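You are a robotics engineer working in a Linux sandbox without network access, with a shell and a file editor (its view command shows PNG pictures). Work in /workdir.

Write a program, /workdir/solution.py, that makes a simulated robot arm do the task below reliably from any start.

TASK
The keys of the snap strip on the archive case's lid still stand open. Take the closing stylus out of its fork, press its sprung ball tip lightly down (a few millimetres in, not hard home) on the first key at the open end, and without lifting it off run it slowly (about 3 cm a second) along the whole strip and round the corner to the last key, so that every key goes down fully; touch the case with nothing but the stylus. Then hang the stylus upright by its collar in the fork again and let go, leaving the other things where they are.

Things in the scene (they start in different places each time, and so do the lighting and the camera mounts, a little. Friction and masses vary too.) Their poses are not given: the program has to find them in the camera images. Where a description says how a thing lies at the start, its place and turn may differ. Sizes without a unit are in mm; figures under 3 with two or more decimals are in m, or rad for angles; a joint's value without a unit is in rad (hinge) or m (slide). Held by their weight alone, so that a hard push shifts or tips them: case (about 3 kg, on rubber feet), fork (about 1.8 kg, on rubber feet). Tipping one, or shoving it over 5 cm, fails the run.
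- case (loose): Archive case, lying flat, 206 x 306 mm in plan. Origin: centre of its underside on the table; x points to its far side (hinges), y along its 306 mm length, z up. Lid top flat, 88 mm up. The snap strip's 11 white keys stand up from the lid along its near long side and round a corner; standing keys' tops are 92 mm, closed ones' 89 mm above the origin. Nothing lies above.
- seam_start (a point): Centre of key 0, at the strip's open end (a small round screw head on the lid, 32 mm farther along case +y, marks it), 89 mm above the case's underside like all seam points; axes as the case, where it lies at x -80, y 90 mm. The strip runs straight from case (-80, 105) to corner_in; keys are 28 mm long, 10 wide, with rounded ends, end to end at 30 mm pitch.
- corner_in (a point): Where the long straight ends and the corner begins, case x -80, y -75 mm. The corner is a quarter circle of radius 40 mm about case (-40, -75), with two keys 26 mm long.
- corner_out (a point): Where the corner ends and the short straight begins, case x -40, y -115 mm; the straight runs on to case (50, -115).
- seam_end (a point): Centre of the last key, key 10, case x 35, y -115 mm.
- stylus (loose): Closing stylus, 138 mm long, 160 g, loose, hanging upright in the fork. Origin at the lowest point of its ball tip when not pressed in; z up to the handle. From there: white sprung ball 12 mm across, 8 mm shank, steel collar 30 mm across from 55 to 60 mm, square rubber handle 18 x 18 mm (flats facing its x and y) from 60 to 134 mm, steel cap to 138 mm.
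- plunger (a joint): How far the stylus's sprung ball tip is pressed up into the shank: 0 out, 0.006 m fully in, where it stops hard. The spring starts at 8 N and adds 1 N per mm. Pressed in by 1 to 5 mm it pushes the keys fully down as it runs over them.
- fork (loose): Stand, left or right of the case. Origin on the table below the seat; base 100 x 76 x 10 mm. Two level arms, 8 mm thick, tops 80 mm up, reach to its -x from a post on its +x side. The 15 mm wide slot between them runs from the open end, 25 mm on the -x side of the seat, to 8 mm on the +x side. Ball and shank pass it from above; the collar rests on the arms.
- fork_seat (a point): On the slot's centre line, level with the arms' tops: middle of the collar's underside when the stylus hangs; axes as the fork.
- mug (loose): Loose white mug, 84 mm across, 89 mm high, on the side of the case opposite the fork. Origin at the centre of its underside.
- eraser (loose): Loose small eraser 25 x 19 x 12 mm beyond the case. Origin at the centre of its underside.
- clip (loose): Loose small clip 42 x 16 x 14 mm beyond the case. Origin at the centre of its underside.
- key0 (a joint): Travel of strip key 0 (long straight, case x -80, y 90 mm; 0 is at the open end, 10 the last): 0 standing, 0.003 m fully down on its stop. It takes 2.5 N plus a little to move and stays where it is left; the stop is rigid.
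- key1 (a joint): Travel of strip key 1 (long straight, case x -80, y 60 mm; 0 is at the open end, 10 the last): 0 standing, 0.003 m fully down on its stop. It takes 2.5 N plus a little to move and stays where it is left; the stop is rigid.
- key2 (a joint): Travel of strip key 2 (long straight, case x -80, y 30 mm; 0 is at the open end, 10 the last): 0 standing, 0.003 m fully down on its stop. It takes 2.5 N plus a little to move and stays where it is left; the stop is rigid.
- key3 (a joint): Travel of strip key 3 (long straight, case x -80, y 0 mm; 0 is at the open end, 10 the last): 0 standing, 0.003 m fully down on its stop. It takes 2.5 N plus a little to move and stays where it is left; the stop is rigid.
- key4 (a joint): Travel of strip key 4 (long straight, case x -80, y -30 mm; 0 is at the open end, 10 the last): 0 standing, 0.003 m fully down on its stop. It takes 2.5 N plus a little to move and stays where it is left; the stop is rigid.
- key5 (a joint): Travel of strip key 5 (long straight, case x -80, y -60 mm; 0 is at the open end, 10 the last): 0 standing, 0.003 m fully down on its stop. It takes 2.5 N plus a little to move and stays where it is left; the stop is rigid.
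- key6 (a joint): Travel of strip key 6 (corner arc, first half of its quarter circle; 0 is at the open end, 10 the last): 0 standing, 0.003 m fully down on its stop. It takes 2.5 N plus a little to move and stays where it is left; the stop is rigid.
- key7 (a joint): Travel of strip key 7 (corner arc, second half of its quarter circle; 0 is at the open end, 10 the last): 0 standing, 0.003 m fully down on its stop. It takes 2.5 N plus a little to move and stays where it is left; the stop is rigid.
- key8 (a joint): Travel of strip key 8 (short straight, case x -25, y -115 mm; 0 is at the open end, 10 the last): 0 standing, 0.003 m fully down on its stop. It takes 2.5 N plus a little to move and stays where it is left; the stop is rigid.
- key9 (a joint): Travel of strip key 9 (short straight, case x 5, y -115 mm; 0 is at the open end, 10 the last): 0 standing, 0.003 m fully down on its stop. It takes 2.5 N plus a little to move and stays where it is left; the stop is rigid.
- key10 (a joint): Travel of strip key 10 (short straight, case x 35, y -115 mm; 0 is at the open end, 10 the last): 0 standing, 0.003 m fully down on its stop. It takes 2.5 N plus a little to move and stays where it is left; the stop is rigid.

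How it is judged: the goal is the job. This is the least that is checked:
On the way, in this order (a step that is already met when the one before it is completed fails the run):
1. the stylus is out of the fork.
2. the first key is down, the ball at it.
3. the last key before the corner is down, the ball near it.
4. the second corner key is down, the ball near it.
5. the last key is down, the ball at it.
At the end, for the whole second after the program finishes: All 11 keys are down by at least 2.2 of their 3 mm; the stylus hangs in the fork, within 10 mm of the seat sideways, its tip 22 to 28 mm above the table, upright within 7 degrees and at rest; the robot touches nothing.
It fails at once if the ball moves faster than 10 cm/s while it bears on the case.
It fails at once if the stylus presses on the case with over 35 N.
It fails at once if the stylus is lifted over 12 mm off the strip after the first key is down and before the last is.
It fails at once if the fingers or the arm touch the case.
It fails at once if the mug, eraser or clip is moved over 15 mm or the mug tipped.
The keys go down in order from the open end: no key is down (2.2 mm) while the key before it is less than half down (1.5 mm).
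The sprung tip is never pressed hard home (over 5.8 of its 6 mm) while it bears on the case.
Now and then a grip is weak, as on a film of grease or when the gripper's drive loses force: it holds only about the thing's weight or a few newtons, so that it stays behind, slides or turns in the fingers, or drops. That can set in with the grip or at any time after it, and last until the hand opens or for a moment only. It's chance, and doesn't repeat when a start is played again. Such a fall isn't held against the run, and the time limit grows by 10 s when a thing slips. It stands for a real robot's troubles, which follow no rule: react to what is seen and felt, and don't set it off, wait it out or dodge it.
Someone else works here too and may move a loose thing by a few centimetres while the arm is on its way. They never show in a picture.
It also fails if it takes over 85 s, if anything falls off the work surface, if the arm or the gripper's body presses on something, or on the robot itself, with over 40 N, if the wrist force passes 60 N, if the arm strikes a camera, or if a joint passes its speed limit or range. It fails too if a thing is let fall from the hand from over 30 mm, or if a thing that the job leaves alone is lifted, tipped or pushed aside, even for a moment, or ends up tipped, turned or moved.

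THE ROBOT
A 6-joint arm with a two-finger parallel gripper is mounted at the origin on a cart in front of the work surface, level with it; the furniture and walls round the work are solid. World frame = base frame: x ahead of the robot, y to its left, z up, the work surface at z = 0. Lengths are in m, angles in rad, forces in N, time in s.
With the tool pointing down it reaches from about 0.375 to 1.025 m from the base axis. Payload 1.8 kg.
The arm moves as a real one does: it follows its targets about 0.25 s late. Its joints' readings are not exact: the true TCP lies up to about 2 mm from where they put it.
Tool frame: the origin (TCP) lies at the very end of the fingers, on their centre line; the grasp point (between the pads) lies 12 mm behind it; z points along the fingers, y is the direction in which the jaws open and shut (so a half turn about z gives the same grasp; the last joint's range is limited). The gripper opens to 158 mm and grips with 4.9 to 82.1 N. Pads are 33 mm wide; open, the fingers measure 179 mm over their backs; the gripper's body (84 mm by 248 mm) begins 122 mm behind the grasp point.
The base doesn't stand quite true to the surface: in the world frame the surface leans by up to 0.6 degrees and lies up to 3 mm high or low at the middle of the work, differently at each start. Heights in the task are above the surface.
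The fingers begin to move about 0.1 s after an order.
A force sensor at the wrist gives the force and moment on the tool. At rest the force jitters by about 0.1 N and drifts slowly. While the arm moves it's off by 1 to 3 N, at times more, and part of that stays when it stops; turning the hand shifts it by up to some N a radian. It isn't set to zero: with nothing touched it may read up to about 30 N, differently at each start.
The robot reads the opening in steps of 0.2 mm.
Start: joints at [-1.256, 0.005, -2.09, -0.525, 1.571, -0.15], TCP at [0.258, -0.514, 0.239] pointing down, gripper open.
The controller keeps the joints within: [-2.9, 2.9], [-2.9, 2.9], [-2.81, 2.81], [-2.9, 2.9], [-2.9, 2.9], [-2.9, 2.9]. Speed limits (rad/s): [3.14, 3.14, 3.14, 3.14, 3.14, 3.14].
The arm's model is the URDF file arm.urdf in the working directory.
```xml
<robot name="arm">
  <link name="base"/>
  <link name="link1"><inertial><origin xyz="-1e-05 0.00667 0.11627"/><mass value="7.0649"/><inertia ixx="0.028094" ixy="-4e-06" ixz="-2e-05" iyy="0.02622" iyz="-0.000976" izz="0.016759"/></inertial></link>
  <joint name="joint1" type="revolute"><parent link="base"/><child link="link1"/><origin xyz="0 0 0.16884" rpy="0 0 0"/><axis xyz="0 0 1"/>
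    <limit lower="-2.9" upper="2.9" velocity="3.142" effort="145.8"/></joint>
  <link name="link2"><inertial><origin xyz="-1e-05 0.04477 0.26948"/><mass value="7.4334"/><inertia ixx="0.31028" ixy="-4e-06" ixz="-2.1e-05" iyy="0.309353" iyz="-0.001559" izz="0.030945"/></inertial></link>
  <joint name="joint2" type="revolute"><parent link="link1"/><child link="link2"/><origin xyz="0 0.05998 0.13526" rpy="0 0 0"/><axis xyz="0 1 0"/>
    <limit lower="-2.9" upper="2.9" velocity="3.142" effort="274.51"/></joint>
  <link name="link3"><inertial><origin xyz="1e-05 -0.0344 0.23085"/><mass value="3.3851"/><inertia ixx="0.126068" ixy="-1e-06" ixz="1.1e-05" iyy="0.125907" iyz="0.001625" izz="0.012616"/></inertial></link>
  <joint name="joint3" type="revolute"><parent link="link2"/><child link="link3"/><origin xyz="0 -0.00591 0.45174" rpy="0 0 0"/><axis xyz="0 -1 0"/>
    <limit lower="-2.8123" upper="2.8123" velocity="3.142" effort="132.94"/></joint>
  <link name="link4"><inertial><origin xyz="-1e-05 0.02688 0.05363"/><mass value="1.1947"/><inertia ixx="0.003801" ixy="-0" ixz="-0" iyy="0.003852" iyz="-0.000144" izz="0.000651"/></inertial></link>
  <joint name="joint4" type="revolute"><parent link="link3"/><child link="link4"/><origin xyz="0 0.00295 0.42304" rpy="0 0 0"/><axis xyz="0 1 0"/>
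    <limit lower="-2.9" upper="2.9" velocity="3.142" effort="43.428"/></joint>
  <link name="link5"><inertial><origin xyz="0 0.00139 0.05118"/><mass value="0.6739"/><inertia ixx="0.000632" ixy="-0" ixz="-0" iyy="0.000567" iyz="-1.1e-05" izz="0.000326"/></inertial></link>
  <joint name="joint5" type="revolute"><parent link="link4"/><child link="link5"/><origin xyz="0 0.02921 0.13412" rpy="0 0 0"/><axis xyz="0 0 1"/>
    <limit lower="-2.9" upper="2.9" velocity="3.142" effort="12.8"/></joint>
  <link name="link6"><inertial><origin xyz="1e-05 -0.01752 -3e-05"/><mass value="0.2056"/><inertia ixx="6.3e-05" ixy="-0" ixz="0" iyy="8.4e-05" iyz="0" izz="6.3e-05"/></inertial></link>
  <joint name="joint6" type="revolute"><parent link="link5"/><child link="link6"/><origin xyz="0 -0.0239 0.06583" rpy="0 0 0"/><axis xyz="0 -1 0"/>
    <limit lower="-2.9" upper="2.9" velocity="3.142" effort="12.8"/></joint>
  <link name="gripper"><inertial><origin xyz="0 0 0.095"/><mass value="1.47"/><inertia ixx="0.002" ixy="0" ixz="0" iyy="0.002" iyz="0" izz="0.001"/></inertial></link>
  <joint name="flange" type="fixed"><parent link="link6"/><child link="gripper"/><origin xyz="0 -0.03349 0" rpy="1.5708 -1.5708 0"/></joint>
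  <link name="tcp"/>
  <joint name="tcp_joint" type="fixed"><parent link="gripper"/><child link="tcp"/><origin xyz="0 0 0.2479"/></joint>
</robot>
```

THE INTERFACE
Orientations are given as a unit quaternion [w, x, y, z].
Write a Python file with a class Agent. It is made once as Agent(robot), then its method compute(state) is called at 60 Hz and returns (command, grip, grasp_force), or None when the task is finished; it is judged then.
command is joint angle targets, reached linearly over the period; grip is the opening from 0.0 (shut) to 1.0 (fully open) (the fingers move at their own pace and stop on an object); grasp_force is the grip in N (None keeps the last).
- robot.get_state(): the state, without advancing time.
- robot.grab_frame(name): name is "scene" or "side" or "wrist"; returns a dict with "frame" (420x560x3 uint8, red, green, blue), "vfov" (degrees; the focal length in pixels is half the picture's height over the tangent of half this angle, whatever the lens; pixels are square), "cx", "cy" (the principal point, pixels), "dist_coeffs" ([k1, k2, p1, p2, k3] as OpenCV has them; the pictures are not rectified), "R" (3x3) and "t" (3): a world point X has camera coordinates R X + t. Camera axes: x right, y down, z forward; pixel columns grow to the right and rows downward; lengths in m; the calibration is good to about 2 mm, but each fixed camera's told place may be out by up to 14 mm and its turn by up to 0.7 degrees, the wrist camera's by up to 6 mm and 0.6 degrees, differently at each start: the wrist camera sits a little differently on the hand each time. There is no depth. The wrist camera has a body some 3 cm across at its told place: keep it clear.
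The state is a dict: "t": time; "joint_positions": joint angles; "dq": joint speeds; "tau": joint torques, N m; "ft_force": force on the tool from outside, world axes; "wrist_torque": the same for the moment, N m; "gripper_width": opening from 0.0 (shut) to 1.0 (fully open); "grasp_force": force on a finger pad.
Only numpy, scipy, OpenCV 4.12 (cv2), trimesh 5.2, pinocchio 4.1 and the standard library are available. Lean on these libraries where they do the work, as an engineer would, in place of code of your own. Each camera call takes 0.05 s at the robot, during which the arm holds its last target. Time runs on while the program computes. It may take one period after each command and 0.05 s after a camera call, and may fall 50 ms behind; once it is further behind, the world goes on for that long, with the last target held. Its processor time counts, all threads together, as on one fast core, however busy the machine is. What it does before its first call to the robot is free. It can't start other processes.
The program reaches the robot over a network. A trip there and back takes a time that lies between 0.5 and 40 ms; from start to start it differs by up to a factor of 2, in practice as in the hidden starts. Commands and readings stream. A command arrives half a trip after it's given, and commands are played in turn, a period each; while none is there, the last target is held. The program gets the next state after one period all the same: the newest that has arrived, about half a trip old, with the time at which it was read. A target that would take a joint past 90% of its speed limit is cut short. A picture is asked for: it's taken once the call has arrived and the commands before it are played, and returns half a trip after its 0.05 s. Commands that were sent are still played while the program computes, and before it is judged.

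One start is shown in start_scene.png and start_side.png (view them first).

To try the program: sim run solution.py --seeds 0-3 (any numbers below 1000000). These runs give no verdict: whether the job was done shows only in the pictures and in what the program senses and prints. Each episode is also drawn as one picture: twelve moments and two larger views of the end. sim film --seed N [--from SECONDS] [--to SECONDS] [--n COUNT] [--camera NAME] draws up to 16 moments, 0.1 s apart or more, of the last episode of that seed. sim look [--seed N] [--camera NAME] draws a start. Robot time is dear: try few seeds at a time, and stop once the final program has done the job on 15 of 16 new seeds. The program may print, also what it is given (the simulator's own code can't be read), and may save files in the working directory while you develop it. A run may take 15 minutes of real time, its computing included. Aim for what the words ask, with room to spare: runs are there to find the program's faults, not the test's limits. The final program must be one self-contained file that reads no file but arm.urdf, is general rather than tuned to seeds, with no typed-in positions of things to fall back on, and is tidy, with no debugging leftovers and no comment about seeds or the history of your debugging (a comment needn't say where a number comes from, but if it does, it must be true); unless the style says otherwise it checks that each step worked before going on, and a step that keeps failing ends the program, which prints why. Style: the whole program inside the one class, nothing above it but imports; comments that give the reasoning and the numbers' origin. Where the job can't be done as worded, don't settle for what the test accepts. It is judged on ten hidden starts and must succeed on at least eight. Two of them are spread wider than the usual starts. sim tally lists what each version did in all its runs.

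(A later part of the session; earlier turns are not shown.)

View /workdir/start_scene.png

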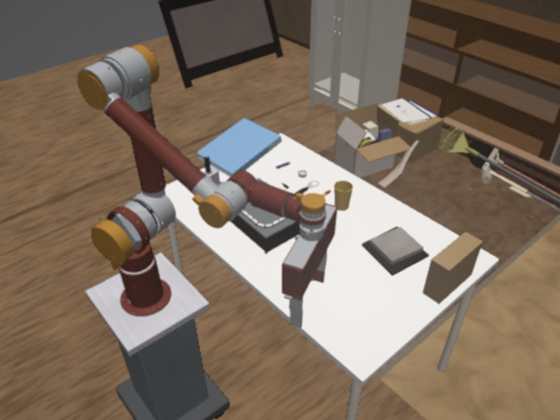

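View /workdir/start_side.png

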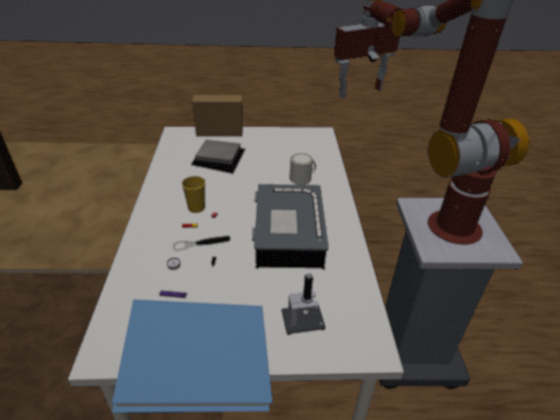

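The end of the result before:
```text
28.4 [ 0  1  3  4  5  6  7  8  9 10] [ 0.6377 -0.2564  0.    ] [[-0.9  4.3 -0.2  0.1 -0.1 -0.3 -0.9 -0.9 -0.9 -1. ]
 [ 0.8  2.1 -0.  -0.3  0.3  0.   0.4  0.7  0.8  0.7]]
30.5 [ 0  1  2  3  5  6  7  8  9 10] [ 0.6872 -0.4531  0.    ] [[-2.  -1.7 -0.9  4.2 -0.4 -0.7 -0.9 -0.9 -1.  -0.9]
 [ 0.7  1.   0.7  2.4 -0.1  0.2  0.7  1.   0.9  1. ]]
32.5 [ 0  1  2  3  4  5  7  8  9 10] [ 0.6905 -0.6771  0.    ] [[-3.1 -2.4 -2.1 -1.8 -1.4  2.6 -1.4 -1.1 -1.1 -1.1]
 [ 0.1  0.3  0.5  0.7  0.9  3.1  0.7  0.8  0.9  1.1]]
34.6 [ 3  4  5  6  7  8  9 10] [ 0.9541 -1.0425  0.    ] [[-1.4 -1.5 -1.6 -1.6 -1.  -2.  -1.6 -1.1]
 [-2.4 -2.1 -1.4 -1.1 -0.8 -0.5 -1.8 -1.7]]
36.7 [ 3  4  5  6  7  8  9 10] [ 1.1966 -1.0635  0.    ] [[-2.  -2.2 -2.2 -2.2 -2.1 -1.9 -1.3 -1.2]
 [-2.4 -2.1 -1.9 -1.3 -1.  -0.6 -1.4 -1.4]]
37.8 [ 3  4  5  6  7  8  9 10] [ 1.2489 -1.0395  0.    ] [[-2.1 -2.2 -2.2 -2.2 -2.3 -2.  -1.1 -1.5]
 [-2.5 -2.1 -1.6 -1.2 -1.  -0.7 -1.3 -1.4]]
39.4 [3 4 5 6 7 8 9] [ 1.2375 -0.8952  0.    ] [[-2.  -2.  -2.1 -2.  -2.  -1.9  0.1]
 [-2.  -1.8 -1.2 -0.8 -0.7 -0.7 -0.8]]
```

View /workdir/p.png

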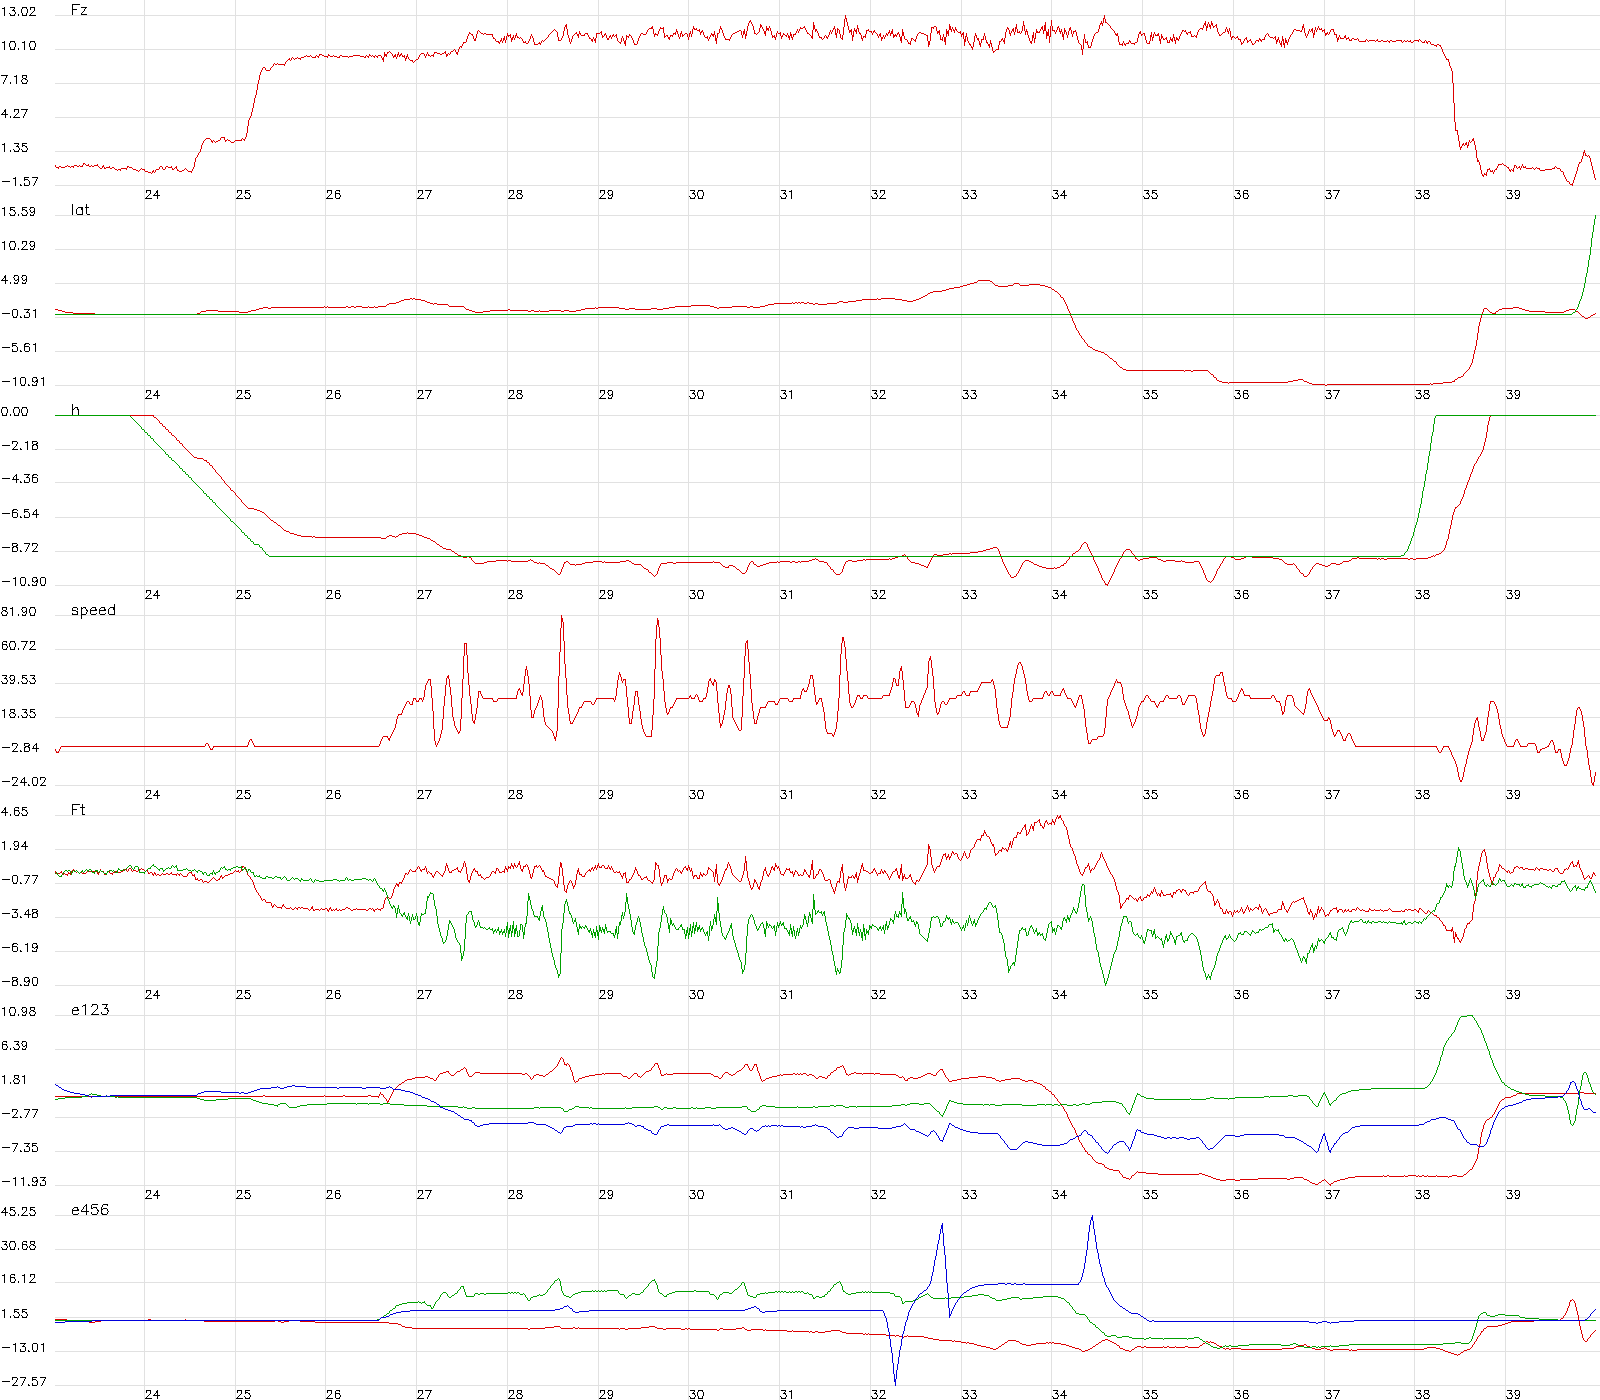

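```bash
cd /workdir; cat > id1.py <<'E'
from lib import *
import pinocchio as pin
D=load(0);L=D['log'];t=np.array([l['t'] for l in L]);g=lambda k:np.array([l[k] for l in L])
a=solution.Agent(Rb());qc=[]
for T in g('target'): a.q=a.ik(T);qc.append(a.q)
qc=np.array(qc);q=g('joint_positions');dq=g('dq');tau=g('tau')
from scipy.signal import lfilter
from scipy.optimize import least_squares
tt=np.arange(0,t[-1],1/240);idx=np.searchsorted(t,tt,'right')-1
# commands held while none is sent
tk=np.sort(np.r_[t,t+1/60-1e-4]);qk=np.repeat(qc,2,0);qk[2::2]=qc[:-1]
U=np.array([np.interp(tt,np.maximum.accumulate(np.c_[t,t+1/60-1e-4].ravel()),qk[:,i]) for i in range(6)]).T
def sim(i,p):
    u=np.interp(tt-p[0],tt,U[:,i])-U[0,i]
    for T in p[1:3]:
        k=1-np.exp(-1/240/abs(T));u=lfilter([k],[1,k-1],u)
    return np.interp(t,tt,u)+U[0,i]
free=(t<23)|(t>40);P=[]
for i in range(6):
    r=least_squares(lambda p:(sim(i,p)-q[:,i])[free],[.1,.1,.03]);print(i,r.x,r.x.sum(),r.fun.std());P.append(r.x)
e=np.array([q[:,i]-sim(i,P[i]) for i in range(6)]).T
F=g('ft_force');F=F-F[(t>23)&(t<24)].mean(0);te=[];V=[];G=[]
for qq,f,d in zip(q,F,dq):
    J=pin.computeFrameJacobian(a.model,a.data,qq,a.tcp,pin.LOCAL_WORLD_ALIGNED);r=a.fk(qq)[:3,2]*.06
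    te.append(J.T@np.r_[f,np.cross(r,f)]);v=J@d;V.append(v[:3]+np.cross(v[3:],r));G.append(pin.computeGeneralizedGravity(a.model,a.data,qq).copy())
te=np.array(te);V=np.array(V);G=np.array(G);m=(t>23)&(t<40)
for i in range(6): print(i,np.linalg.lstsq(np.c_[te[m,i],np.tanh(dq[m,i]/.005),np.ones(m.sum())],e[m,i]*1e3,rcond=None)[0])
plot(t[m],[('j%d err mrad (r), ext torque*3 (g), tau-G (b), dq*100'%(i+1),np.c_[e[m,i]*1e3,te[m,i]*3,(tau-G)[m,i],np.clip(dq[m,i]*100,-10,10)]) for i in range(5)]+[('v',np.minimum(np.linalg.norm(V[m],axis=1),.12)*1e3)],H=260)
m=(t>28)&(t<30.2)
plot(t[m],[('v',V[m]*1e3),('F',F[m]),('e',e[m][:,[0,4]]*1e3)],name='m.png')
E
python3 id1.py
```

View /workdir/p.png

View /workdir/m.png

```text
0 [0.1274 0.1297 0.0001] 0.25720235291443566 0.002432483721433639
1 [0.1042 0.1048 0.0457] 0.2546271067051407 0.002097596203908452
2 [0.1262 0.1335 0.0001] 0.2597238020323788 0.002594783504826882
3 [0.117  0.1461 0.    ] 0.2630853378555422 0.0027910737643923435
4 [ 0.1108  0.1563 -0.0002] 0.26689868001750733 0.0006179016109694024
5 [0.0727 0.1242 0.0571] 0.2539865199008111 0.0008146988559041569
0 [ 2.3168 -0.3589 -2.8344]
1 [-0.0776 -1.8794  0.8522]
2 [-0.1544 -2.1322 -0.9807]
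3 [ 2.1752 -2.1464 -3.2086]
4 [ 6.71   -0.0256  1.2245]
5 [29998.0793    -2.15       1.0032]
```

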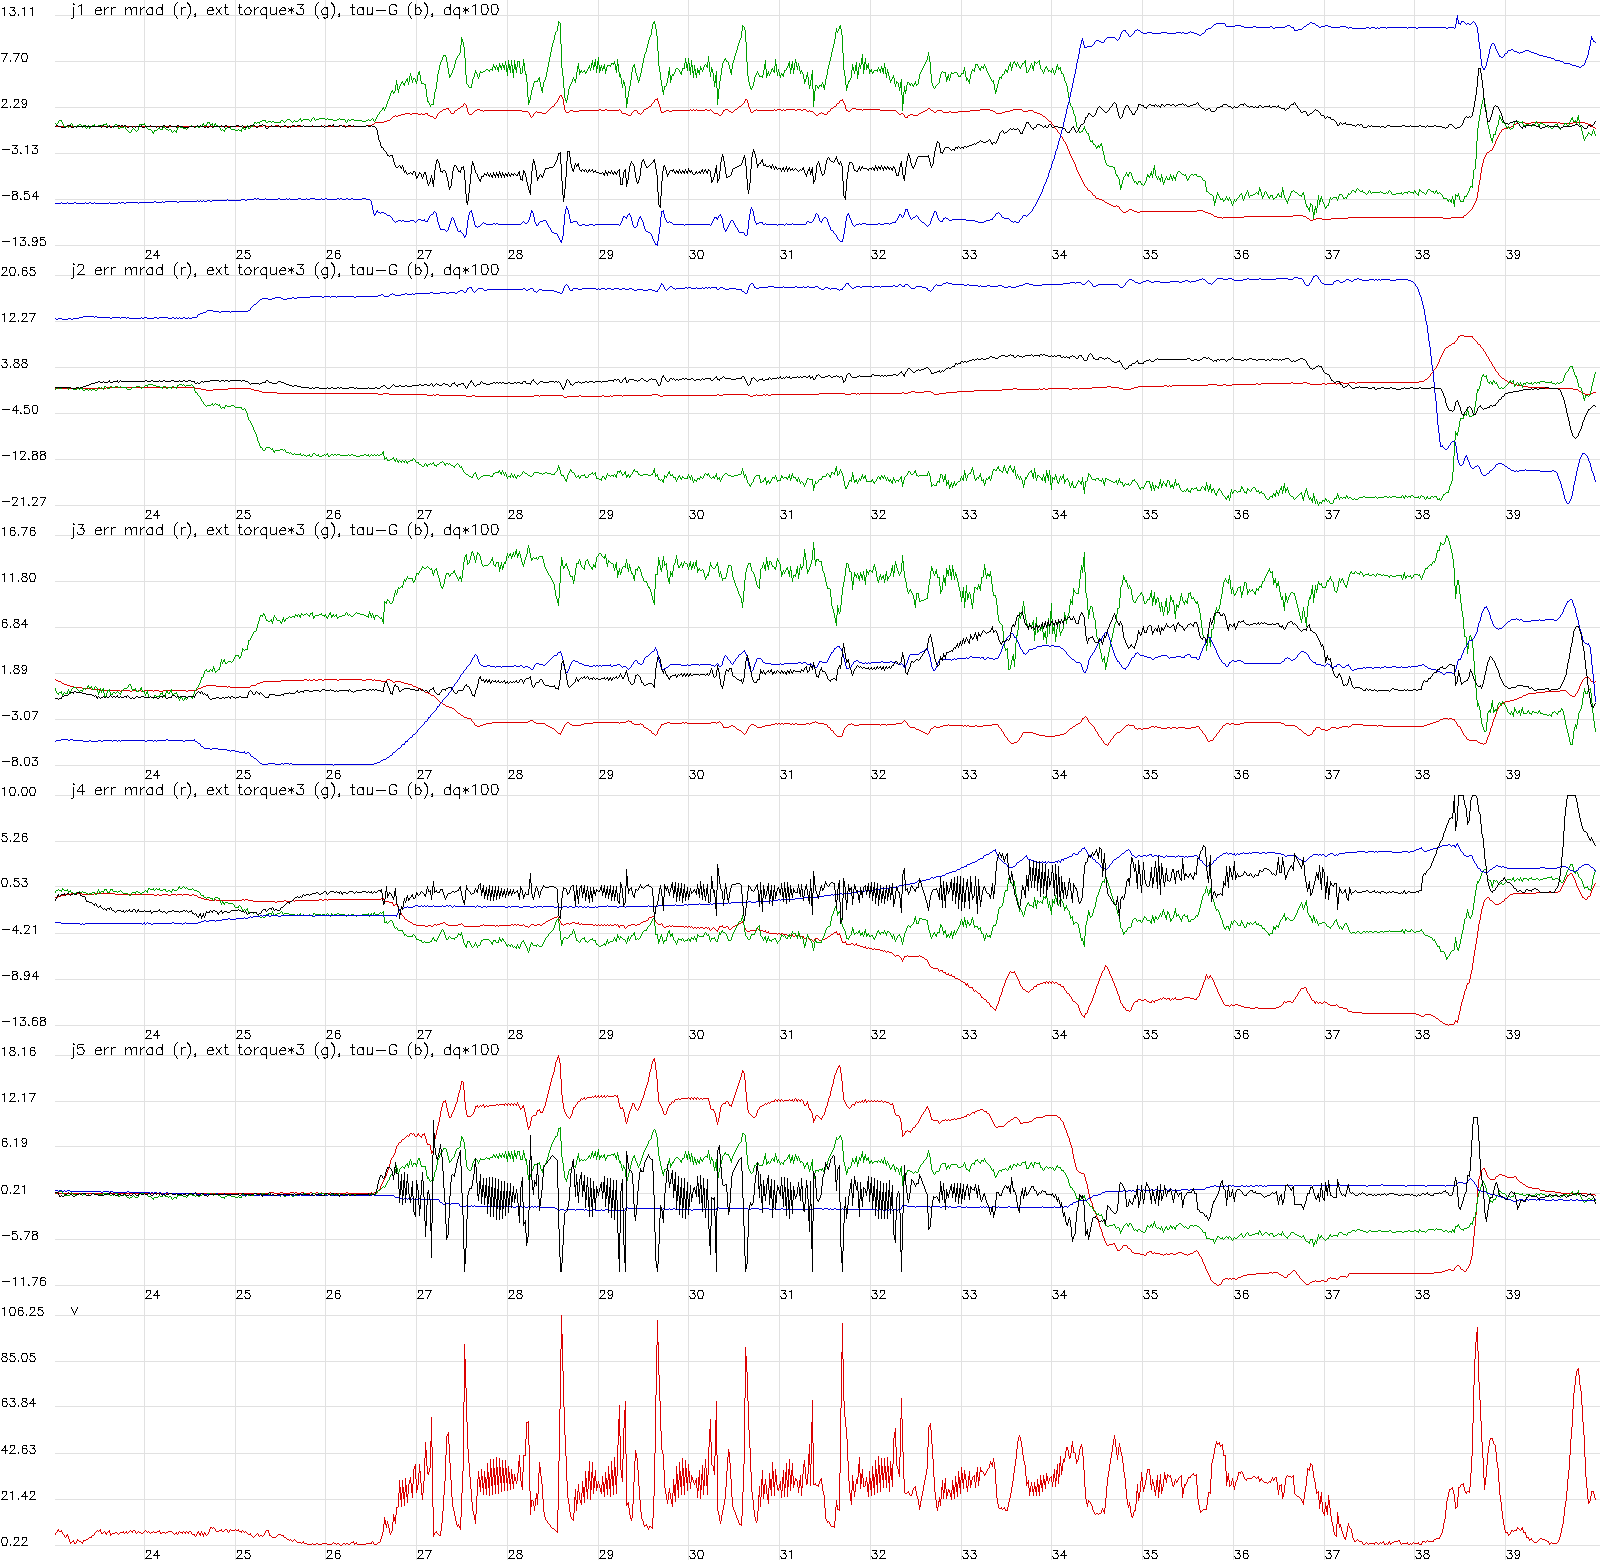

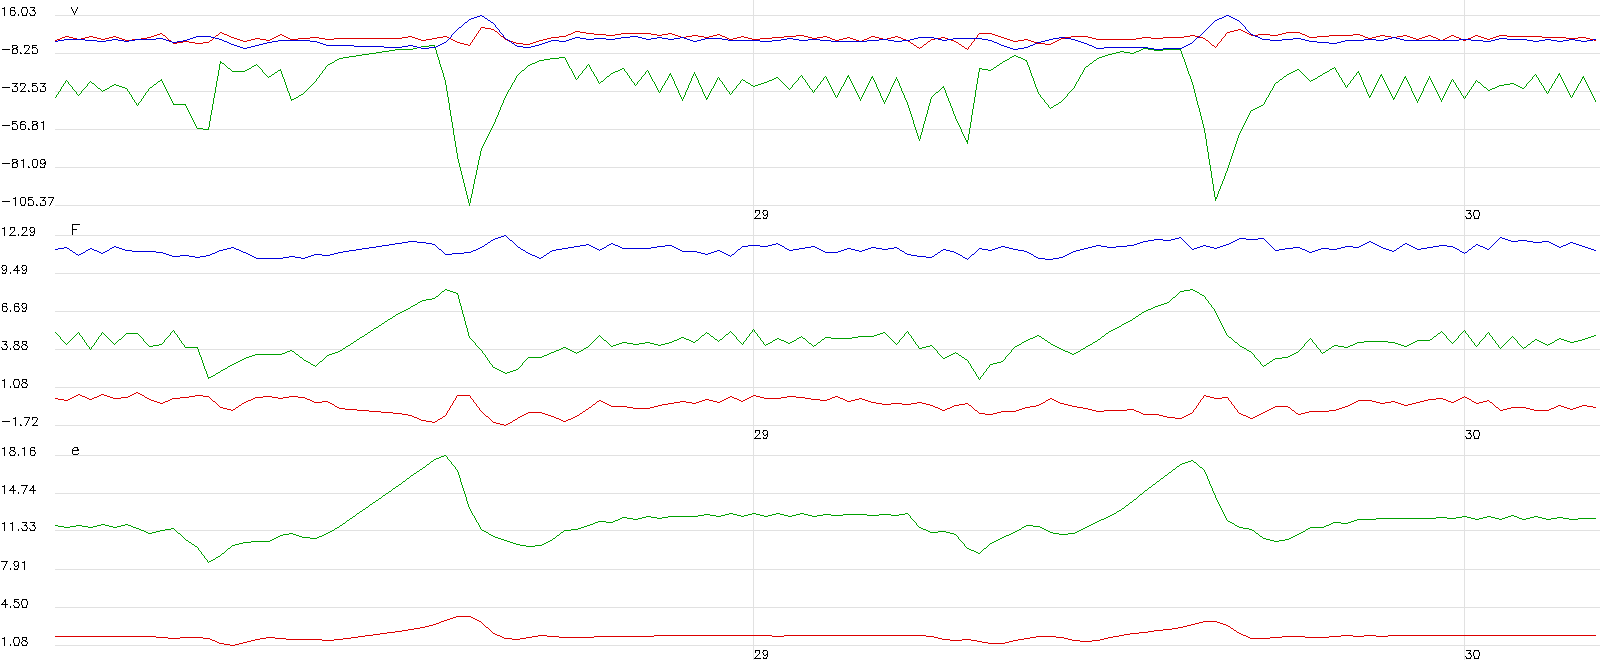

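```bash
cd /workdir; cat >> id1.py <<'E'
m=(t>25.5)&(t<38.5);pre=(t>24)&(t<24.4)
for i in range(5):
    y=tau[:,i]-G[:,i];y=y-y[pre].mean()
    A=np.c_[-y[m],te[m,i],np.ones(m.sum())];x=np.linalg.lstsq(A,e[m,i],rcond=None)[0];print(i,'Kp',1/x[0],'Ks',1/x[1],x[2],(A@x-e[m,i]).std())
ddq=np.gradient(dq,t,axis=0);ID=np.array([pin.rnea(a.model,a.data,*z).copy() for z in zip(q,dq,ddq)])
for i in range(6):
    k=((t<23)|(t>40))&(abs(dq[:,i])>.02);A=np.c_[np.sign(dq[k,i]),dq[k,i],np.ones(k.sum()),ddq[k,i],np.sign(dq[k,i])*abs(G[k,i])];y=(tau-ID)[k,i];x=np.linalg.lstsq(A[:,:4],y,rcond=None)[0];print(i,x,(A[:,:4]@x-y).std(),np.linalg.lstsq(A,y,rcond=None)[0],(tau-G)[pre,i].mean())
E
python3 id1.py | tail -11
```

```text
0 Kp 2419.7469448655397 Ks 1650.3226920400823 -0.0003753023408890123 0.000437562764108419
1 Kp 4010.628321530557 Ks -1063.5875601884159 -0.004271332927025165 0.0007568514356332456
2 Kp 2100.665950120871 Ks 6985.433659636939 -0.00032099388677297357 0.00024936895665471907
3 Kp 613.1998694859951 Ks 1087.8871403891376 0.0010776377864037557 0.00021381315511927274
4 Kp 307.4960492070706 Ks 253.62194950051165 -0.0006222441649402897 0.0005954840599982426
0 [ 8.8506  4.6979 -0.0425  1.5843] 0.18128372154757583 [ 8.8506  4.6979 -0.0425  1.5843  0.    ] -8.90351323663828
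1 [13.2241  9.2321 -0.1512  4.3893] 0.7538036006548545 [12.2279  9.2251 -0.1302  4.306   0.0568] 12.814481091877306
2 [6.4165 2.5602 0.4464 1.434 ] 0.5328811566321375 [6.0411 2.5094 0.444  1.4333 0.0169] -5.397008123040676
3 [ 2.83    1.0516 -0.1064  0.2756] 0.2839072808519415 [ 2.724   1.0537 -0.1056  0.2764  0.0207] -3.23052601517507
4 [0.6223 0.5129 0.0001 0.061 ] 0.21711117000512536 [ 0.5683  0.5153 -0.0064  0.0662  0.2347] 0.19838735205234975
5 [ 0.7165  0.2718 -0.0006  0.0541] 0.03107571851679548 [  0.7165   0.2718  -0.0007   0.0541 -40.0889] 0.7161053006138296
```

```bash
cd /workdir; python3 - <<'E'
s=open('solution.py').read()
s=s.replace('''    DEPTH = 0.003
''','''    DEPTH = 0.002
    LEAN = 0.0
    FRICTION = np.array([8.8, 13.0, 6.3, 2.8, 0.6, 0.7])
    STIFFNESS = np.array([2000.0, 4200.0, 2100.0, 600.0, 300.0, 300.0])
''')
s=s.replace('''        self.forces = []
''','''        self.forces = []
        self.wanted = [(self.state["t"], self.q)]
        self.expected = self.q
        self.preload = None
        self.trim, self.integral, self.heading = np.zeros((3, 6))
''')
s=s.replace('''        return self.q, self.opening / self.OPENING, self.GRIP_FORCE
''','''        return self.q + self.servo_trim(), self.opening / self.OPENING, self.GRIP_FORCE

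    def servo_trim(self):
        now, (before, previous) = self.state["t"], self.wanted[-1]
        self.wanted = self.wanted[-15:] + [(now, self.q)]
        delayed = next((q for t, q in reversed(self.wanted) if t <= now - 0.12), self.wanted[0][1])
        self.expected = self.expected + (delayed - self.expected) * (1 - np.exp(-(now - before) / 0.135))
        if self.preload is None:
            self.trim = 0.9 * self.trim
            return self.trim
        speed = (self.q - previous) / self.DT
        self.heading += (np.sign(speed) - self.heading) * np.minimum(np.abs(speed) / 0.01, 1)
        self.integral = np.clip(self.integral + 1.5 * self.DT * (self.expected - self.state["joint_positions"]), -0.025, 0.025)
        self.trim = self.integral + (self.heading * self.FRICTION - self.preload) / self.STIFFNESS
        return self.trim

    def begin_contact(self):
        gravity = pin.computeGeneralizedGravity(self.model, self.data, np.asarray(self.state["joint_positions"]))
        self.preload = np.clip(self.state["tau"] - gravity, -self.FRICTION, self.FRICTION)
        self.heading, self.integral = self.preload / self.FRICTION, np.zeros(6)
''')
a=s.index('        yield from self.carry(over(0, 0.004))');b=s.index('    def hang(')
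s=s[:a]+'''        yield from self.run(0, self.KEY_AT[-1])

    def run(self, s, end):
        over = lambda s, h: self.case @ self.strip(s) @ self.pose(z=0.006, rx=-self.LEAN) @ self.pose(z=h - 0.006)
        yield from self.carry(over(s, 0.004))
        zero = self.force(10)[2]
        h = 0.004
        while self.force()[2] - zero < 5.5:
            h -= 0.008 * self.DT
            if h < -0.012:
                raise self.Stop("no contact")
            if self.preload is None and self.force()[2] - zero > 1.5:
                self.begin_contact()
            self.command(over(s, h) @ np.linalg.inv(self.held))
            yield
        h = (np.linalg.inv(over(s, 0)) @ self.hand() @ self.held)[2, 3]
        print('knee', h, self.state['t'])
        h -= self.DEPTH
        yield from self.carry(over(s, h), settle=False)
        yield from self.wait(0.3)
        v = 0
        while s < end:
            v = min(v + 0.1 * self.DT, self.SPEED, np.sqrt(0.2 * (end - s)) + 0.002)
            s += v * self.DT
            self.command(over(s, h) @ np.linalg.inv(self.held))
            yield
        yield from self.wait(0.4)
        self.look()
        yield from self.carry(over(s, h + 0.005), speed=0.01, settle=False)
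        self.preload = None
        yield from self.carry(over(s, 0.012), speed=0.03, settle=False)

'''+s[b:]
open('solution.py','w').write(s)
E
cat > exp.py <<'E'
_B2=Agent
class Agent(_B2):
    def close_strip(s):
        yield from s.carry(s.case@s.strip(0)@s.pose(z=.012))
        for v,d,lean,end in ((.03,.002,0,.095),(.024,.002,0,.095),(.03,.002,.25,.095),(.03,.002,.45,.095),(.03,.002,0,s.KEY_AT[-1])):
            s.SPEED,s.DEPTH,s.LEAN=v,d,lean
            yield from s.run(0,end)
E
cat solution.py tail.py exp.py > dev.py; sim run dev.py --seeds 1 | grep -v -e fork -e stylus
cat > pl2.py <<'E'
from lib import *
import sys,pinocchio as pin
D=load(int(sys.argv[1]));t0,t1=float(sys.argv[2]),float(sys.argv[3]);L=[l for l in D['log'] if t0<l['t']<t1]
t=np.array([l['t'] for l in L]);g=lambda k:np.array([l[k] for l in L])
V=[v for v in D['views'] if t0<v['t']<t1 and v['held'] is not None];a,_=at(V[0])
S=np.arange(-.02,.33,.0002);P=np.array([a.strip(s) for s in S])
def loc(T):
    p=(np.linalg.inv(a.case)@T@a.held@a.pose(z=.006))[:3,3];i=np.linalg.norm(P[:,:2,3]-p[:2],axis=1).argmin();e=(np.linalg.inv(P[i])@np.r_[p,1]);return S[i]*1e3,e[0]*1e3,e[2]*1e3-6
A=np.array([loc(T) for T in g('hand')]);C=np.array([loc(T) for T in g('target')])
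F=g('ft_force');F=F-F[:10].mean(0);Ft=np.einsum('nij,ni->nj',g('hand')[:,:3,:3],F);W=[]
for qq,d in zip(g('joint_positions'),g('dq')):
    J=pin.computeFrameJacobian(a.model,a.data,qq,a.tcp,pin.LOCAL_WORLD_ALIGNED);r=a.fk(qq)[:3,2]*.057;v=J@d;W.append(np.linalg.norm(v[:3]+np.cross(v[3:],r)))
c=F[:,2]>1.5
plot(t,[('Fz',F[:,2]),('lat',np.c_[A[:,1],C[:,1]].clip(-6,6)*c[:,None]),('h',np.minimum(np.c_[A[:,2],C[:,2]],0)),('speed',np.minimum(W,.12)*c*1e3),('Ft',Ft[:,:2]),('gf',g('grasp_force'))],H=220,W=2000)
E
python3 pl2.py 1 22.5 72
```

View /workdir/p.png

```text
seed 1: ran (83.55 s, 1.86 s of it while the program computed)
  peaks (forces smoothed over 0.04 s; joint_speed as a share of its limit): {'wrist_N': 12.42, 'joint_speed': 0.83}
  printed:
    d/r001.pkl
    [11, 11, 11, 11]
    cal 0.18963878711765492 [ 0.0046  0.0011 -0.0001  0.0077 -0.0003  0.0076 -0.0001  0.0051  0.
      0.0006  0.004   0.0066 -0.0055] [ 0.58544889 -0.09464203  0.00062552] 0.04279892049323212
    True
    True
    knee -0.006214573402561208 24.725
    knee -0.006197149830536167 33.2833
    knee -0.006723460778214035 42.6333
    knee -0.007630684274045715 51.3833
    knee -0.006230863136249459 60.1
    True
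    True
seed 1 drawn, picture: /workdir/pics/film_4_1.png
1 run
```

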